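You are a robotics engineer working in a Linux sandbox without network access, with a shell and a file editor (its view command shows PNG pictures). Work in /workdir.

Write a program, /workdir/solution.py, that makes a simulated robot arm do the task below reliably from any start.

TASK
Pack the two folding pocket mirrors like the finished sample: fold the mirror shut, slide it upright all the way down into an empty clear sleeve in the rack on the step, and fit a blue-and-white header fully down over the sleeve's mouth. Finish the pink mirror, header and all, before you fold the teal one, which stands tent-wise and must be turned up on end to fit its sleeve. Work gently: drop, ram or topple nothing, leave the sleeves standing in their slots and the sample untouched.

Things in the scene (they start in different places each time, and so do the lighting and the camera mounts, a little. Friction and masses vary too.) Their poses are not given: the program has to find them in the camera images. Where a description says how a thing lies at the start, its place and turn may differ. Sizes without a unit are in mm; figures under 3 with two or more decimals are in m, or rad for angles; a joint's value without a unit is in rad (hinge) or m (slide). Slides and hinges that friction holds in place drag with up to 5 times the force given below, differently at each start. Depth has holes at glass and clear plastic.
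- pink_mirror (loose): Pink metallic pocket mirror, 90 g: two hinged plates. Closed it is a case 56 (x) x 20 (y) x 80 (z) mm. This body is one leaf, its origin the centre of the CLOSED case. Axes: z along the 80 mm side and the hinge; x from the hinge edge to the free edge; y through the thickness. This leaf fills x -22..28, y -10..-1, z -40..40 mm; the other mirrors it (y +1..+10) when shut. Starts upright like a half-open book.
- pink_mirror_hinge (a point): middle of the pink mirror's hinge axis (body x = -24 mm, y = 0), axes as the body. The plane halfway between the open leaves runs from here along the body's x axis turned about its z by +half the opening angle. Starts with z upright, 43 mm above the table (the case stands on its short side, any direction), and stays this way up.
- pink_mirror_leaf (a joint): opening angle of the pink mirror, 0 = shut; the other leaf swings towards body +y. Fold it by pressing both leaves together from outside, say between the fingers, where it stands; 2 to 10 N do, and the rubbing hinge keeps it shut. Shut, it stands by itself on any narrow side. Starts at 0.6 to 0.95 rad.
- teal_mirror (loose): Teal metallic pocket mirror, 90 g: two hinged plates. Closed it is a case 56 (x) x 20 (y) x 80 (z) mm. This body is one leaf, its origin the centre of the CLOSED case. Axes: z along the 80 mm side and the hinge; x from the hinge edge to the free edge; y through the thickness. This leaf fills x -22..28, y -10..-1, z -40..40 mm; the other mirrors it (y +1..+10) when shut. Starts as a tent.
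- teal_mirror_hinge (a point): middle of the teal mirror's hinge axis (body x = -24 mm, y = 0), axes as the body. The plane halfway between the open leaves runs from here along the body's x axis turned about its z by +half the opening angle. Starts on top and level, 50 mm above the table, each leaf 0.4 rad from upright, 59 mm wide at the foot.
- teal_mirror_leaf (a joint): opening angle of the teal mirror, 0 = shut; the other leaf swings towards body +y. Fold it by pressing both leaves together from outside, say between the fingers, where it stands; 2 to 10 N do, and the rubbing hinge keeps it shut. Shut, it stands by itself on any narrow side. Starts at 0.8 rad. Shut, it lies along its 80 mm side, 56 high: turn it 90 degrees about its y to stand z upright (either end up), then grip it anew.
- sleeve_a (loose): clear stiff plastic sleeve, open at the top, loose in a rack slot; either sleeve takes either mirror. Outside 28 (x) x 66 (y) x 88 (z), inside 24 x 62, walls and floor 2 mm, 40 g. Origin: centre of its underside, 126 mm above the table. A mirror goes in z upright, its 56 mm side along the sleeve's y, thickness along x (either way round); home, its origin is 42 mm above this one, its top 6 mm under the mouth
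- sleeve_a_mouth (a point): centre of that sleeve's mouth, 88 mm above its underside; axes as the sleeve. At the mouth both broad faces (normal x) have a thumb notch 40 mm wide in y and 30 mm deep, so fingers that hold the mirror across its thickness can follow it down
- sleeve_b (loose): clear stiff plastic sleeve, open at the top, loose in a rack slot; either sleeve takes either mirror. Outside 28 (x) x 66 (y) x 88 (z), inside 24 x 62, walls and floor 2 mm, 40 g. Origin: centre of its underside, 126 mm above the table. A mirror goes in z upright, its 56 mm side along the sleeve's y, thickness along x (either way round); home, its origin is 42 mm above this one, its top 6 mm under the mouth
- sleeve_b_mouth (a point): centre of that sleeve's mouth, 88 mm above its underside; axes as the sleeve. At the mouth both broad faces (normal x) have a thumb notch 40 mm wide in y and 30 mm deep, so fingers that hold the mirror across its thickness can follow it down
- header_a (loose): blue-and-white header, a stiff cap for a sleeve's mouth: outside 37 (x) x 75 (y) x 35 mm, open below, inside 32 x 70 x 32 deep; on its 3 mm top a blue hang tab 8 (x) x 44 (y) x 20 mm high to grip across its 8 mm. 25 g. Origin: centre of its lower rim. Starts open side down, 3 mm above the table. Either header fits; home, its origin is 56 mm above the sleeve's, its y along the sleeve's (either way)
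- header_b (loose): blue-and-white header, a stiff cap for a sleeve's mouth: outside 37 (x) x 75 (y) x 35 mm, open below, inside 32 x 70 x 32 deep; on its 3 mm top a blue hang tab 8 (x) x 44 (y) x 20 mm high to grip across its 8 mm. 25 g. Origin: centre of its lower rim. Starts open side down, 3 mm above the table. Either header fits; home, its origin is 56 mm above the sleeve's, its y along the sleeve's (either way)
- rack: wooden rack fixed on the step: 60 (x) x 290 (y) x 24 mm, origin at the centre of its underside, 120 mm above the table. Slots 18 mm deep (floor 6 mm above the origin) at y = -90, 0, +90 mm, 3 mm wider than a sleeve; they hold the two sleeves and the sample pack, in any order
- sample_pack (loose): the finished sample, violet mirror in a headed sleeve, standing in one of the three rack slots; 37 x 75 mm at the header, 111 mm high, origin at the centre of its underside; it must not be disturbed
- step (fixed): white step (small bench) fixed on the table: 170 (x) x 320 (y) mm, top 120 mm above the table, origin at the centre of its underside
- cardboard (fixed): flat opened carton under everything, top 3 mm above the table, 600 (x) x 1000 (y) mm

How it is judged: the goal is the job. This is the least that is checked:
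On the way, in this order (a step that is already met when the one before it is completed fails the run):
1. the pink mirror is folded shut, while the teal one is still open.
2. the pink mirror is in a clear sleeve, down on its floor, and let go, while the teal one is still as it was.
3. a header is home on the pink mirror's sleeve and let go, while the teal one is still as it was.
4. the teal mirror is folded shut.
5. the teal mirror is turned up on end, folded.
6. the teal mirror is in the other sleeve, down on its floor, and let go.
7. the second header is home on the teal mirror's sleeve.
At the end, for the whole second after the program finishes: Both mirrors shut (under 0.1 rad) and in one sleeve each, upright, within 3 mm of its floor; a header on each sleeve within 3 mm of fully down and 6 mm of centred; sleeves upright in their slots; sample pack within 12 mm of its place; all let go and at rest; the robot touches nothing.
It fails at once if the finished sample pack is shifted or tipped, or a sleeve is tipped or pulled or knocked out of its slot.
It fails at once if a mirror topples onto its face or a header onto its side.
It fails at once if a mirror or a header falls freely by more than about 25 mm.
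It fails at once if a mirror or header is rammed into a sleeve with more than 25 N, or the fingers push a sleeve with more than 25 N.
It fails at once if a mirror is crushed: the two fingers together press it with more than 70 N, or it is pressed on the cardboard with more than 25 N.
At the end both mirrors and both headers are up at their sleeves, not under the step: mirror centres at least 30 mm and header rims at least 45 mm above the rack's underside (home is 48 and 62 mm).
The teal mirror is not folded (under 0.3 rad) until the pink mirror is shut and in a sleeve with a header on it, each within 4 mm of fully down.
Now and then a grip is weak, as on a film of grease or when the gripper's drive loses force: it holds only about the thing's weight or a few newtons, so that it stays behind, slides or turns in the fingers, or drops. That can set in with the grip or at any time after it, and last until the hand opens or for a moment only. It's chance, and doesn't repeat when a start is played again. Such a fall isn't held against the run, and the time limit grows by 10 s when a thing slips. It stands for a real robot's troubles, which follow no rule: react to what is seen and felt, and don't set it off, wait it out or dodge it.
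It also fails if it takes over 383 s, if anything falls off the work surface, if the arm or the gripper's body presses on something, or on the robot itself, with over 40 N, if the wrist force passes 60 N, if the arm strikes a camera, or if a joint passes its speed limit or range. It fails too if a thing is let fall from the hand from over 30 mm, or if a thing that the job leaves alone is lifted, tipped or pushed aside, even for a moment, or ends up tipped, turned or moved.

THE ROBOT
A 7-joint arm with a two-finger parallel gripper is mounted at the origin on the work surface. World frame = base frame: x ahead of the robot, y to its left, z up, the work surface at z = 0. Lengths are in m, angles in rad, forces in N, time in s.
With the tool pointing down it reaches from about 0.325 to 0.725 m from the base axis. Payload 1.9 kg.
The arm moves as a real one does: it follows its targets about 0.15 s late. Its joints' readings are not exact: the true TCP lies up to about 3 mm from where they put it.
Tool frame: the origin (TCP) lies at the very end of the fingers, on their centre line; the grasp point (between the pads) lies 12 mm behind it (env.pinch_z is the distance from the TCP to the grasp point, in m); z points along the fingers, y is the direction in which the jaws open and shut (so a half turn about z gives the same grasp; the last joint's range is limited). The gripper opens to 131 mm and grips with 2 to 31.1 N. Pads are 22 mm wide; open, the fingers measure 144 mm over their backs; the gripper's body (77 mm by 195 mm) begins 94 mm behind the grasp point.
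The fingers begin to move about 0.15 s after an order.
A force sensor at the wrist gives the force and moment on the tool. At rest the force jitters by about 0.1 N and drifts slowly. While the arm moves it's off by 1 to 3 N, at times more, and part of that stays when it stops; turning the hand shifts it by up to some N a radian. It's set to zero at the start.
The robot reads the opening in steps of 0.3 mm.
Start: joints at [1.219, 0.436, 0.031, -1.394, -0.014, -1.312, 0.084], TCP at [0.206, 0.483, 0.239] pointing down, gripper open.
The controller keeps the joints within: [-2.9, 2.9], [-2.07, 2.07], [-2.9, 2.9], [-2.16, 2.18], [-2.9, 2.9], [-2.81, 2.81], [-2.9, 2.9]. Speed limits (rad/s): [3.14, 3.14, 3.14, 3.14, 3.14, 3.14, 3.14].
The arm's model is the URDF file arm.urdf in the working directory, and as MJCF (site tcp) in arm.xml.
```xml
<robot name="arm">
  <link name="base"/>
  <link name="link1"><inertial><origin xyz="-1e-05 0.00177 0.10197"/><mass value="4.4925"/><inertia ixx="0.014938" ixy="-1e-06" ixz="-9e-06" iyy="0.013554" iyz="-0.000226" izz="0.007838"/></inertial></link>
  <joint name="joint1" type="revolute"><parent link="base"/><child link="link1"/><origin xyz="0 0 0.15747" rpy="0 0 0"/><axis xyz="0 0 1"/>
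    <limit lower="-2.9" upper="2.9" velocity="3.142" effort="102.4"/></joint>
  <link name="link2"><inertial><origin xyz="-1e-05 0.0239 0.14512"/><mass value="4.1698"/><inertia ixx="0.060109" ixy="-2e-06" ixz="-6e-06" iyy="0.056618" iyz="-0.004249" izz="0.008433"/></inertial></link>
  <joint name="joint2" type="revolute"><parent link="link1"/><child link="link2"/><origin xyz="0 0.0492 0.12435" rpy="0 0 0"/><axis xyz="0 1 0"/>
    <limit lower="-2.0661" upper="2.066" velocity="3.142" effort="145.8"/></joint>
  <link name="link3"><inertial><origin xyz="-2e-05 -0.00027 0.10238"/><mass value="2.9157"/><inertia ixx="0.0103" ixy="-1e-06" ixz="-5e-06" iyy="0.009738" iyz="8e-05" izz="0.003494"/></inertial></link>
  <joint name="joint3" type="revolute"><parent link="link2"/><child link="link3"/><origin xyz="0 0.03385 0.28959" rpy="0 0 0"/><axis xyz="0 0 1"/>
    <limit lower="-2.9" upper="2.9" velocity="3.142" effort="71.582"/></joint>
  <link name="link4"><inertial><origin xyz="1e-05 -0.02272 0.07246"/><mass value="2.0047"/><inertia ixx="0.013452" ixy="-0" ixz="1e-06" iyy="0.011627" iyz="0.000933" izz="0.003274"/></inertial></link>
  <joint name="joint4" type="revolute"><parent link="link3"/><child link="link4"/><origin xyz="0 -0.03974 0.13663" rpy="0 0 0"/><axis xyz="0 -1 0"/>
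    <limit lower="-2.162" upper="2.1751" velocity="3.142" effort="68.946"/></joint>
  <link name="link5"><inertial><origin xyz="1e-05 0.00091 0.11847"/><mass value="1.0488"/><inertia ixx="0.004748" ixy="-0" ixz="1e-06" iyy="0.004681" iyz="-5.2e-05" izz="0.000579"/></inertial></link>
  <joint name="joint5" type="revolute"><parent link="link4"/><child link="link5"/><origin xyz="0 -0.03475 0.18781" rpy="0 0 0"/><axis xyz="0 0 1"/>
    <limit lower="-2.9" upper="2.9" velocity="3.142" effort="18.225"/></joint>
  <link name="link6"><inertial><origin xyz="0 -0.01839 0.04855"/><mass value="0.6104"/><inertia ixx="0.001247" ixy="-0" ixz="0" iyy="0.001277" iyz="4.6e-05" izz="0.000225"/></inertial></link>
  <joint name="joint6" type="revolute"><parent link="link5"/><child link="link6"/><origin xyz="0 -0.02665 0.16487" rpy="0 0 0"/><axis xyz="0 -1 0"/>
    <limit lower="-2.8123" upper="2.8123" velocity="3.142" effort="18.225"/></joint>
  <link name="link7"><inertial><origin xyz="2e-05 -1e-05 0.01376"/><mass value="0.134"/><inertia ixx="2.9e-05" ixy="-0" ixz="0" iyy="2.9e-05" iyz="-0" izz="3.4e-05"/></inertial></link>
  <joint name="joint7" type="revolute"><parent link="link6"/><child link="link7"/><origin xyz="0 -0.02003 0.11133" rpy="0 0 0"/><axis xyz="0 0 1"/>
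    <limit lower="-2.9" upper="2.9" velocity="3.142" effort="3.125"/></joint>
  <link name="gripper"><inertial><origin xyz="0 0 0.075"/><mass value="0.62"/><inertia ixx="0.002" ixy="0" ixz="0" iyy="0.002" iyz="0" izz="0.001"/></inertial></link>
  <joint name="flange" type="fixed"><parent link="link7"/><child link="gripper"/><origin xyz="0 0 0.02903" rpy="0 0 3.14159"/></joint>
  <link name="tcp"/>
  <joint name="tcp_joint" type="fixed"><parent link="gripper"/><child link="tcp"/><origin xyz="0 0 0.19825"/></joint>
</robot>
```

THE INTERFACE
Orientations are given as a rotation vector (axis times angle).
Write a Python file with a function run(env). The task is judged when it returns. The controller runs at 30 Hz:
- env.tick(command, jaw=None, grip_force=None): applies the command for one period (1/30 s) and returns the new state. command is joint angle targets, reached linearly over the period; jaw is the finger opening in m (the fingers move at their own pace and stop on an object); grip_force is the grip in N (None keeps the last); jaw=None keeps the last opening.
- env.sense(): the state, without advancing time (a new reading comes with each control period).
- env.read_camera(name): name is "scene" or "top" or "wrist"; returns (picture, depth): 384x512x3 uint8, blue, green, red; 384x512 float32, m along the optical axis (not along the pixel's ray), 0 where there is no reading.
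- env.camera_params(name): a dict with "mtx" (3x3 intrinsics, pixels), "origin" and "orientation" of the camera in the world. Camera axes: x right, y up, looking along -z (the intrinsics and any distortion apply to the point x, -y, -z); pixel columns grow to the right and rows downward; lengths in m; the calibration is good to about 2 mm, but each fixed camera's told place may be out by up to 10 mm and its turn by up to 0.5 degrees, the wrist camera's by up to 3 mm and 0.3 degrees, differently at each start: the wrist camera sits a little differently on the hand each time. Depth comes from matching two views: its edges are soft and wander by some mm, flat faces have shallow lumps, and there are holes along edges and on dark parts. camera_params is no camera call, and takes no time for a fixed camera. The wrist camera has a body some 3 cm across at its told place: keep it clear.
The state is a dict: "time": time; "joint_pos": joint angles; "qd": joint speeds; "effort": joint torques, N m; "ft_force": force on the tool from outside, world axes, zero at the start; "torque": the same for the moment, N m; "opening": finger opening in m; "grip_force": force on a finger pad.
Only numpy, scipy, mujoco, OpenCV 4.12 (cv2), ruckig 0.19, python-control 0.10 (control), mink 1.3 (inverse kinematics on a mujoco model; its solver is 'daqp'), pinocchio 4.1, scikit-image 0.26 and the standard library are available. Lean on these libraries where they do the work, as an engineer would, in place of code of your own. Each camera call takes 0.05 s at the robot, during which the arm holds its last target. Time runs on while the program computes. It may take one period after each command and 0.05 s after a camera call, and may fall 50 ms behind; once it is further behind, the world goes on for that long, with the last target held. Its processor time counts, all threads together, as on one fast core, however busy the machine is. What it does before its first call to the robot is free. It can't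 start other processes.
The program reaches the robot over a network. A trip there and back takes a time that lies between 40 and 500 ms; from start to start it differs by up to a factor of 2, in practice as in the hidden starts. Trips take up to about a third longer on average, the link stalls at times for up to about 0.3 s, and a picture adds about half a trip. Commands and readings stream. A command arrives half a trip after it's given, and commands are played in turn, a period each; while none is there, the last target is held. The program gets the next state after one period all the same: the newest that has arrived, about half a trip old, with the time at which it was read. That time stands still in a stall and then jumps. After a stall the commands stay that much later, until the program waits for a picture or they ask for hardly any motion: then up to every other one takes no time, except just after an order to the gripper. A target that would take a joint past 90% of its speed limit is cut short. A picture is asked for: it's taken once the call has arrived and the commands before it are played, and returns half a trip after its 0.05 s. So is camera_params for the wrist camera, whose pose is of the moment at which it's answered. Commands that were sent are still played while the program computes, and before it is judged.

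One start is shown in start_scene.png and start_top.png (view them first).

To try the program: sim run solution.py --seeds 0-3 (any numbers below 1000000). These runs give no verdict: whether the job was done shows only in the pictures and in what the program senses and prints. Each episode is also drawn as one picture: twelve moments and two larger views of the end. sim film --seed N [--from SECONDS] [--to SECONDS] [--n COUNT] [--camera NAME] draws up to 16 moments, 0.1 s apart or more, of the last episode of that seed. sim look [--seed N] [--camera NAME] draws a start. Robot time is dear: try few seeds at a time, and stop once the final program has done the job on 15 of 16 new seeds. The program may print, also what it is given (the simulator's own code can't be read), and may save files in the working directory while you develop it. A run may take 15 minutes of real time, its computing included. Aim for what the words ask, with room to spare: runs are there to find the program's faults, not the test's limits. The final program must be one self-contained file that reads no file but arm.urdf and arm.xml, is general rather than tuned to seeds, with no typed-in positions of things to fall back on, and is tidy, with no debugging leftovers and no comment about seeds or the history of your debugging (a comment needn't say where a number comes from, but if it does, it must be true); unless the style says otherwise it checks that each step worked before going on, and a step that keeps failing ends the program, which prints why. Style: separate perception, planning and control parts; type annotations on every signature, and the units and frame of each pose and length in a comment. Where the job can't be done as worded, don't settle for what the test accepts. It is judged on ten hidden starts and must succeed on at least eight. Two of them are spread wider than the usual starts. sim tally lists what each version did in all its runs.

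```bash
cd /workdir; ls -la; cat arm.xml; sim --help; nproc; python3 --version
```

View /workdir/start_scene.png

View /workdir/start_top.png

```text
total 528
drwxr-xr-x  3 agent agent   4096 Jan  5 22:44 .
drwxr-xr-x 23 root  root    4096 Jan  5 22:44 ..
-rw-r--r--  1 agent agent   3476 Jan  1  1970 arm.urdf
-rw-r--r--  1 agent agent   2415 Jan  1  1970 arm.xml
drwxr-xr-x  2 agent agent   4096 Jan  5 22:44 pics
-rw-r--r--  1 agent agent 282313 Jan  1  1970 start_scene.png
-rw-r--r--  1 agent agent 235867 Jan  1  1970 start_top.png
<mujoco model="arm">
  <compiler angle="radian" eulerseq="XYZ"/>
  <worldbody>
    <body name="link1" pos="0 0 0.15747" euler="0 0 0">
      <joint name="joint1" axis="0 0 1" range="-2.9 2.9" armature="1.27"/>
      <inertial pos="-1e-05 0.00177 0.10197" mass="4.4925" fullinertia="0.014938 0.013554 0.007838 -1e-06 -9e-06 -0.000226"/>
      <body name="link2" pos="0 0.0492 0.12435" euler="0 0 0">
        <joint name="joint2" axis="0 1 0" range="-2.0661 2.066" armature="2.02"/>
        <inertial pos="-1e-05 0.0239 0.14512" mass="4.1698" fullinertia="0.060109 0.056618 0.008433 -2e-06 -6e-06 -0.004249"/>
        <body name="link3" pos="0 0.03385 0.28959" euler="0 0 0">
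          <joint name="joint3" axis="0 0 1" range="-2.9 2.9" armature="0.621"/>
          <inertial pos="-2e-05 -0.00027 0.10238" mass="2.9157" fullinertia="0.0103 0.009738 0.003494 -1e-06 -5e-06 8e-05"/>
          <body name="link4" pos="0 -0.03974 0.13663" euler="0 0 0">
            <joint name="joint4" axis="0 -1 0" range="-2.162 2.1751" armature="0.595"/>
            <inertial pos="1e-05 -0.02272 0.07246" mass="2.0047" fullinertia="0.013452 0.011627 0.003274 -0 1e-06 0.000933"/>
            <body name="link5" pos="0 -0.03475 0.18781" euler="0 0 0">
              <joint name="joint5" axis="0 0 1" range="-2.9 2.9" armature="0.111"/>
              <inertial pos="1e-05 0.00091 0.11847" mass="1.0488" fullinertia="0.004748 0.004681 0.000579 -0 1e-06 -5.2e-05"/>
              <body name="link6" pos="0 -0.02665 0.16487" euler="0 0 0">
                <joint name="joint6" axis="0 -1 0" range="-2.8123 2.8123" armature="0.111"/>
                <inertial pos="0 -0.01839 0.04855" mass="0.6104" fullinertia="0.001247 0.001277 0.000225 -0 0 4.6e-05"/>
                <body name="link7" pos="0 -0.02003 0.11133" euler="0 0 0">
                  <joint name="joint7" axis="0 0 1" range="-2.9 2.9" armature="0.00833"/>
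                  <inertial pos="2e-05 -1e-05 0.01376" mass="0.134" fullinertia="2.9e-05 2.9e-05 3.4e-05 -0 0 -0"/>
                  <body name="gripper" pos="0 0 0.02903" euler="0 0 3.14159">
                    <inertial pos="0 0 0.075" mass="0.62" diaginertia="0.002 0.002 0.001"/>
                    <site name="tcp" pos="0 0 0.19825"/>
                  </body>
                </body>
              </body>
            </body>
          </body>
        </body>
      </body>
    </body>
  </worldbody>
</mujoco>usage: sim [-h] {run,look,film,tally} ...

positional arguments:
  {run,look,film,tally}

options:
  -h, --help            show this help message and exit
4
Python 3.13.15
```

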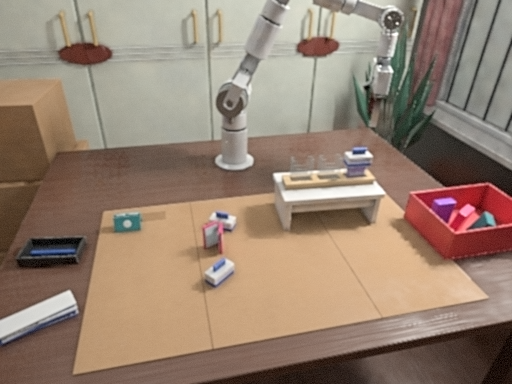

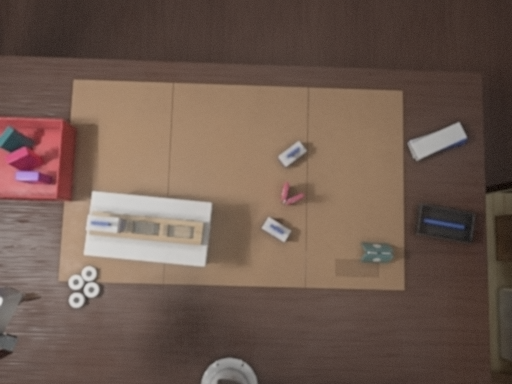

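```bash
cd /workdir; for c in run look film tally; do sim $c --help; done; ls pics; sim tally; for s in 1 2 3 4 5 6; do sim look --seed $s --camera top; done; ls pics
```

```text
usage: sim run [-h] [--seeds SEEDS] [--film] program

positional arguments:
  program

options:
  -h, --help     show this help message and exit
  --seeds SEEDS
  --film
usage: sim look [-h] [--seed SEED] [--camera CAMERA]

options:
  -h, --help       show this help message and exit
  --seed SEED
  --camera CAMERA
usage: sim film [-h] [--seed SEED] [--from START] [--to STOP] [--n N]
                [--camera CAMERA]

options:
  -h, --help       show this help message and exit
  --seed SEED
  --from START
  --to STOP
  --n N
  --camera CAMERA
usage: sim tally [-h] [program]

positional arguments:
  program

options:
  -h, --help  show this help message and exit
no runs yet
picture: /workdir/pics/look_1.png
picture: /workdir/pics/look_2.png
picture: /workdir/pics/look_3.png
picture: /workdir/pics/look_4.png
picture: /workdir/pics/look_5.png
picture: /workdir/pics/look_6.png
look_1.png
look_2.png
look_3.png
look_4.png
look_5.png
look_6.png
```

```bash
cd /workdir; for s in 7 8 9 10 11 12; do sim look --seed $s --camera top; done; python3 -c "
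import cv2,numpy as np
im=[cv2.imread(f'pics/look_{i}.png') for i in range(1,13)]
print(im[0].shape)
cv2.imwrite('pics/m.png',np.vstack([np.hstack(im[i:i+3]) for i in range(0,12,3)]))"
```

View /workdir/pics/m.png

```text
picture: /workdir/pics/look_7.png
picture: /workdir/pics/look_8.png
picture: /workdir/pics/look_9.png
picture: /workdir/pics/look_10.png
picture: /workdir/pics/look_11.png
picture: /workdir/pics/look_12.png
(384, 512, 3)
```

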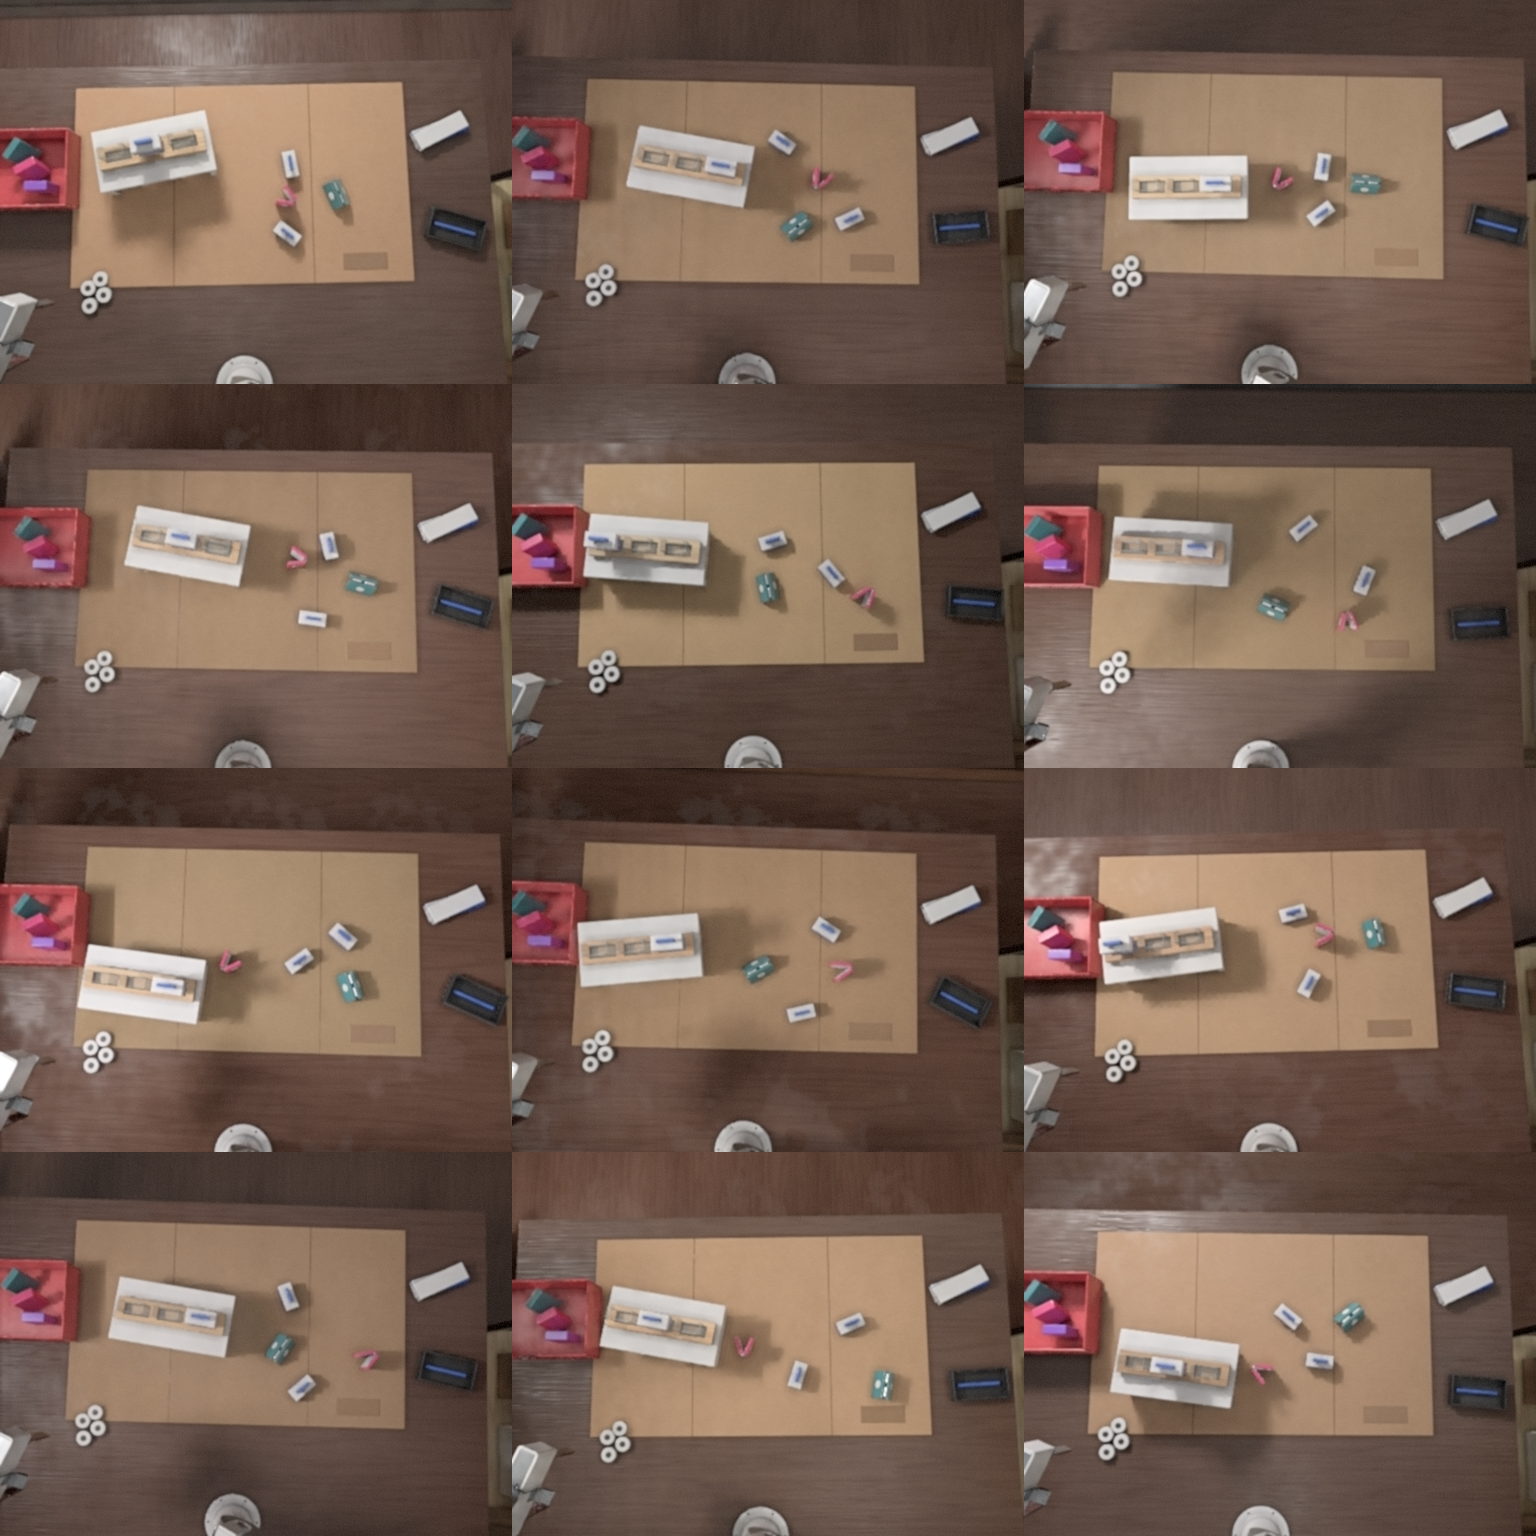

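```bash
cd /workdir; mkdir -p dev data; cat > dev/explore.py <<'E'
import numpy as np, mujoco, pickle, cv2
from scipy.spatial.transform import Rotation as Rot
m=mujoco.MjModel.from_xml_path('arm.xml'); d=mujoco.MjData(m)
def fk(q):
    d.qpos[:]=q; mujoco.mj_kinematics(m,d); mujoco.mj_comPos(m,d)
    return d.site_xpos[0].copy(), d.site_xmat[0].reshape(3,3).copy()
def ik(p,R,q):
    q=q.copy()
    for i in range(30):
        p0,R0=fk(q); J=np.zeros((6,7)); mujoco.mj_jacSite(m,d,J[:3],J[3:],0)
        e=np.r_[p-p0,Rot.from_matrix(R@R0.T).as_rotvec()]
        if np.abs(e).max()<1e-6: break
        q+=J.T@np.linalg.solve(J@J.T+1e-5*np.eye(6),e)
    return q
def run(env):
    s=env.sense(); q=np.array(s['joint_pos']); print(s, env.pinch_z); print(fk(q))
    out=[]
    def snap(n):
        t=env.sense()['time']
        im,dp=env.read_camera(n); t1=env.sense()['time']; cp=env.camera_params(n); s=env.sense()
        print(n,t,t1,s['time'],cp)
        p,R=fk(s['joint_pos'])
        if n=='wrist': print('rel',R.T@(np.array(cp['origin'])-p), (R.T@Rot.from_rotvec(cp['orientation']).as_matrix()).round(4), 'qerr',s['joint_pos']-q, s['ft_force'])
        out.append((n,im,dp,cp,s))
    for n in ['top','scene','wrist']: snap(n)
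    def move(p1,R1,T):
        nonlocal q
        p0,R0=fk(q); rv=Rot.from_matrix(R1@R0.T).as_rotvec()
        for u in np.linspace(0,1,int(T*30)):
            u=u**3*(10-15*u+6*u*u)
            q=ik(p0+u*(p1-p0),Rot.from_rotvec(rv*u).as_matrix()@R0,q); env.tick(q)
        for i in range(20): env.tick(q)
        print(q)
    p0,R0=fk(q)
    R=Rot.from_euler('z',-1.2).as_matrix()@R0
    move(np.array([.25,.45,.36]),R0,1.5)
    for p in [(.45,.25,.36),(.45,.25,.27),(.5,.17,.27),(.48,-.12,.27),(.48,-.15,.15),(.4,-.4,.15)]:
        move(np.array(p),R,2.); snap('wrist')
    for i in range(60):
        s=env.tick(q,jaw=0.0,grip_force=10); print(round(s['time'],3),s['opening'],s['grip_force'])
    snap('wrist'); snap('scene'); snap('top')
    pickle.dump(out,open('data/ex.pkl','wb'))
E
sim run dev/explore.py --seeds 0
```

```text
seed 0: ran (28.16 s)
  peaks (forces smoothed over 0.04 s; joint_speed as a share of its limit): {'wrist_N': 0.57, 'joint_speed': 0.18}
  printed:
    {'time': 0.0, 'joint_pos': array([ 1.21871252,  0.44484323,  0.03278094, -1.39997994, -0.01182066,
           -1.31239027,  0.08370932]), 'qd': array([-0.00067784, -0.01006492, -0.00306388,  0.00531945, -0.00240803,
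            0.00195651,  0.00053194]), 'effort': array([-2.14102322e-02, -2.43313338e+01, -1.65582918e+00,  8.77983747e+00,
           -6.44272064e-01, -2.77643449e-03,  2.08247197e-02]), 'ft_force': array([0., 0., 0.]), 'torque': array([-0.00259733, -0.00168005, -0.0039068 ]), 'grip_force': 0.0, 'opening': 0.131227} 0.0115
    (array([0.20408198, 0.48034712, 0.23145461]), array([[ 0.3921042 ,  0.91989093, -0.00741498],
           [ 0.91978923, -0.3921717 , -0.01375212],
           [-0.0155584 , -0.00142795, -0.99987794]]))
    top 0.0 0.2667 0.2667 {'mtx': array([[438.71708062,   0.        , 255.55797573],
           [  0.        , 438.71708062, 192.62439479],
           [  0.        ,   0.        ,   1.        ]]), 'origin': array([ 0.41187245, -0.04568435,  1.27877477]), 'orientation': array([ 0.0814286 , -0.08490685, -1.57928278])}
    scene 0.2667 0.6667 0.6667 {'mtx': array([[377.2309991 ,   0.        , 250.20564141],
           [  0.        , 377.2309991 , 193.43768023],
           [  0.        ,   0.        ,   1.        ]]), 'origin': array([ 1.39827391, -0.24088292,  0.77193003]), 'orientation': array([0.81432507, 0.63870016, 1.23603362])}
    wrist 0.6667 1.0583 1.2917 {'mtx': array([[301.23707635,   0.        , 252.67989288],
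           [  0.        , 301.23707635, 187.00151207],
           [  0.        ,   0.        ,   1.        ]]), 'origin': array([0.21515622, 0.56604209, 0.40777539]), 'orientation': array([-0.28237352,  0.05794263, -0.4005151 ])}
    rel [ 0.08042133 -0.02371008 -0.17746204] [[-3.000e-04  9.635e-01  2.676e-01]
     [ 1.000e+00  6.000e-04 -1.000e-03]
     [-1.200e-03  2.676e-01 -9.635e-01]] qerr [-1.18921729e-05 -1.14321622e-04 -5.47935560e-05  5.81119526e-05
     -3.57364670e-05  1.32894543e-05 -5.54065509e-06] [ 0.03583807 -0.14450853 -0.02740668]
    [ 1.10425893  0.39056214  0.05358523 -1.11205529 -0.01924779 -1.65504545
     -0.01530895]
    [ 0.71320727  0.46194049 -0.24700779 -1.04248728  0.11868381 -1.66155971
      0.53273632]
    wrist 6.1417 6.5417 6.75 {'mtx': array([[301.23707635,   0.        , 252.67989288],
           [  0.        , 301.23707635, 187.00151207],
           [  0.        ,   0.        ,   1.        ]]), 'origin': array([0.53388112, 0.27077948, 0.53621461]), 'orientation': array([-0.2219696 ,  0.22978886, -1.59122508])}
    rel [ 0.08042249 -0.02371168 -0.17746027] [[-3.000e-04  9.635e-01  2.677e-01]
     [ 1.000e+00  6.000e-04 -1.000e-03]
     [-1.200e-03  2.676e-01 -9.635e-01]] qerr [ 6.55404209e-06  1.88205974e-06  1.06851423e-06 -6.19846680e-06
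      4.60365384e-05  3.37342479e-06  2.32193644e-05] [ 0.85216834 -0.49954503  0.13947395]
    [ 0.74390691  0.4843537  -0.27366627 -1.27252362  0.13698083 -1.41442358
      0.50946964]
    wrist 9.3917 9.8 10.0417 {'mtx': array([[301.23707635,   0.        , 252.67989288],
           [  0.        , 301.23707635, 187.00151207],
           [  0.        ,   0.        ,   1.        ]]), 'origin': array([0.5338888 , 0.27076703, 0.44622145]), 'orientation': array([-0.22197539,  0.22972317, -1.59123204])}
    rel [ 0.08042406 -0.02370937 -0.17745644] [[-3.000e-04  9.635e-01  2.677e-01]
     [ 1.000e+00  6.000e-04 -1.000e-03]
     [-1.200e-03  2.677e-01 -9.635e-01]] qerr [-1.19616688e-07 -2.75588719e-06 -3.72695824e-06  3.27405247e-06
     -6.09287458e-06  3.64776697e-06 -1.11102689e-05] [ 0.57854299 -0.7775912   0.18734595]
    [ 0.55958393  0.51936006 -0.27846196 -1.22086675  0.14486243 -1.4338352
      0.32658391]
    wrist 12.7417 13.1417 13.35 {'mtx': array([[301.23707635,   0.        , 252.67989288],
           [  0.        , 301.23707635, 187.00151207],
           [  0.        ,   0.        ,   1.        ]]), 'origin': array([0.58388009, 0.19077983, 0.44621196]), 'orientation': array([-0.22196247,  0.22980496, -1.59121342])}
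    rel [ 0.08042304 -0.02370953 -0.17745292] [[-3.000e-04  9.635e-01  2.677e-01]
     [ 1.000e+00  6.000e-04 -1.000e-03]
     [-1.200e-03  2.677e-01 -9.635e-01]] qerr [ 4.15119584e-06 -5.37936444e-06 -9.90331021e-07 -4.19791584e-06
      6.97837214e-05 -7.46049851e-07 -8.92901849e-06] [ 0.71887551 -0.56698943  0.16710527]
    [ 0.06717254  0.46858021 -0.36781958 -1.31961378  0.16334767 -1.39866501
     -0.26254963]
    wrist 16.0417 16.4 16.6833 {'mtx': array([[301.23707635,   0.        , 252.67989288],
           [  0.        , 301.23707635, 187.00151207],
           [  0.        ,   0.        ,   1.        ]]), 'origin': array([ 0.56388941, -0.09921229,  0.44621681]), 'orientation': array([-0.22189669,  0.22978154, -1.59120241])}
    rel [ 0.08041968 -0.02370684 -0.1774609 ] [[-3.000e-04  9.635e-01  2.676e-01]
     [ 1.000e+00  6.000e-04 -1.000e-03]
     [-1.200e-03  2.676e-01 -9.635e-01]] qerr [ 8.80756434e-06  6.76154472e-06  5.15919938e-06 -2.05744238e-06
      9.30557970e-05  4.69448732e-06 -2.19308855e-05] [ 0.72003057 -0.47273497 -0.05250982]
    [ 0.00309489  0.58786707 -0.3552079  -1.50104922  0.21432191 -1.1070426
     -0.36417074]
    wrist 19.3083 19.7417 19.9833 {'mtx': array([[301.23707635,   0.        , 252.67989288],
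           [  0.        , 301.23707635, 187.00151207],
           [  0.        ,   0.        ,   1.        ]]), 'origin': array([ 0.56388751, -0.12922862,  0.32622103]), 'orientation': array([-0.22198143,  0.22972108, -1.59121825])}
    rel [ 0.08042386 -0.02371312 -0.17746118] [[-3.000e-04  9.635e-01  2.676e-01]
     [ 1.000e+00  6.000e-04 -1.000e-03]
     [-1.200e-03  2.676e-01 -9.635e-01]] qerr [ 7.11659236e-07  2.43962570e-06 -2.68585699e-06 -1.24847376e-06
      1.63412950e-06  6.52474937e-06 -5.13183910e-06] [ 0.71910879 -0.72180467  0.06662374]
    [-0.53790873  0.70471597 -0.31331148 -1.286619    0.20605131 -1.19474886
     -0.8267643 ]
    wrist 22.6417 23.025 23.3 {'mtx': array([[301.23707635,   0.        , 252.67989288],
           [  0.        , 301.23707635, 187.00151207],
           [  0.        ,   0.        ,   1.        ]]), 'origin': array([ 0.48390931, -0.37920235,  0.32620991]), 'orientation': array([-0.22193241,  0.22974125, -1.59114493])}
    rel [ 0.08042624 -0.02371353 -0.17745712] [[-3.000e-04  9.635e-01  2.676e-01]
     [ 1.000e+00  6.000e-04 -1.000e-03]
     [-1.200e-03  2.676e-01 -9.635e-01]] qerr [-3.97186341e-06 -5.56100373e-06  7.93920665e-05 -7.29297963e-06
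     -1.34599622e-05 -8.79265225e-06 -1.62575665e-05] [ 0.82926726 -0.50185635  0.07548038]
    23.333 0.131227 0.0
    23.367 0.131227 0.0
    23.392 0.131227 0.0
    23.425 0.131227 0.0
    23.458 0.131227 0.0
    23.492 0.131227 0.0
    23.525 0.131227 0.0
    23.567 0.131227 0.0
    23.6 0.131227 0.0
    23.633 0.131227 0.0
    23.667 0.130946 0.0
    23.7 0.127855 0.0
    23.733 0.122516 0.0
    23.758 0.11802 0.0
    23.792 0.111276 0.0
    23.808 0.107904 0.0
    23.858 0.097507 0.0
    23.892 0.090201 0.0
    23.925 0.083176 0.0
    23.958 0.076151 0.0
    23.975 0.072498 0.0
    24.008 0.065192 0.0
    24.058 0.054514 0.0
    24.058 0.054514 0.0
    24.058 0.054514 0.0
    24.058 0.054514 0.0
    24.058 0.054514 0.0
    24.058 0.054514 0.0
    24.058 0.054514 0.0
    24.3 0.004777 0.0
    24.325 0.00281 0.0
    24.358 0.001405 0.0
    24.4 0.000562 0.0
    24.433 0.000562 0.0
    24.458 0.000562 0.0
    24.492 0.000562 0.0
    24.5 0.000562 0.0
    24.5 0.000562 0.0
    24.6 0.000562 0.0
    24.633 0.000562 0.0
    24.667 0.000562 0.0
    24.7 0.000562 0.0
    24.733 0.000562 0.0
    24.742 0.000562 0.0
    24.758 0.000562 0.0
    24.792 0.000562 0.0
    24.867 0.000562 0.0
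    24.892 0.000562 0.0
    24.925 0.000562 0.0
    24.958 0.000562 0.0
    24.975 0.000562 0.0
    25.008 0.000562 0.0
    25.05 0.000562 0.0
    25.083 0.000562 0.0
    25.117 0.000562 0.0
    25.15 0.000562 0.0
    25.192 0.000562 0.0
    25.225 0.000562 0.0
    25.258 0.000562 0.0
    25.292 0.000562 0.0
    wrist 25.2917 25.6833 25.95 {'mtx': array([[301.23707635,   0.        , 252.67989288],
           [  0.        , 301.23707635, 187.00151207],
           [  0.        ,   0.        ,   1.        ]]), 'origin': array([ 0.48390936, -0.37920398,  0.32620993]), 'orientation': array([-0.22193614,  0.22973925, -1.5911453 ])}
    rel [ 0.08042263 -0.02371462 -0.17746008] [[-3.000e-04  9.635e-01  2.677e-01]
     [ 1.000e+00  6.000e-04 -1.000e-03]
     [-1.200e-03  2.677e-01 -9.635e-01]] qerr [-6.68609634e-06  3.94500223e-06  7.90032535e-05 -1.84103705e-06
      1.01829979e-06  4.25546049e-06 -1.70660860e-05] [ 0.78198173 -0.48058253  0.06495434]
    scene 25.95 26.35 26.35 {'mtx': array([[377.2309991 ,   0.        , 250.20564141],
           [  0.        , 377.2309991 , 193.43768023],
           [  0.        ,   0.        ,   1.        ]]), 'origin': array([ 1.39827391, -0.24088292,  0.77193003]), 'orientation': array([0.81432507, 0.63870016, 1.23603362])}
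    top 26.35 26.7583 26.7583 {'mtx': array([[438.71708062,   0.        , 255.55797573],
           [  0.        , 438.71708062, 192.62439479],
           [  0.        ,   0.        ,   1.        ]]), 'origin': array([ 0.41187245, -0.04568435,  1.27877477]), 'orientation': array([ 0.0814286 , -0.08490685, -1.57928278])}
seed 0 drawn, picture: /workdir/pics/film_1_0.png
1 run
```

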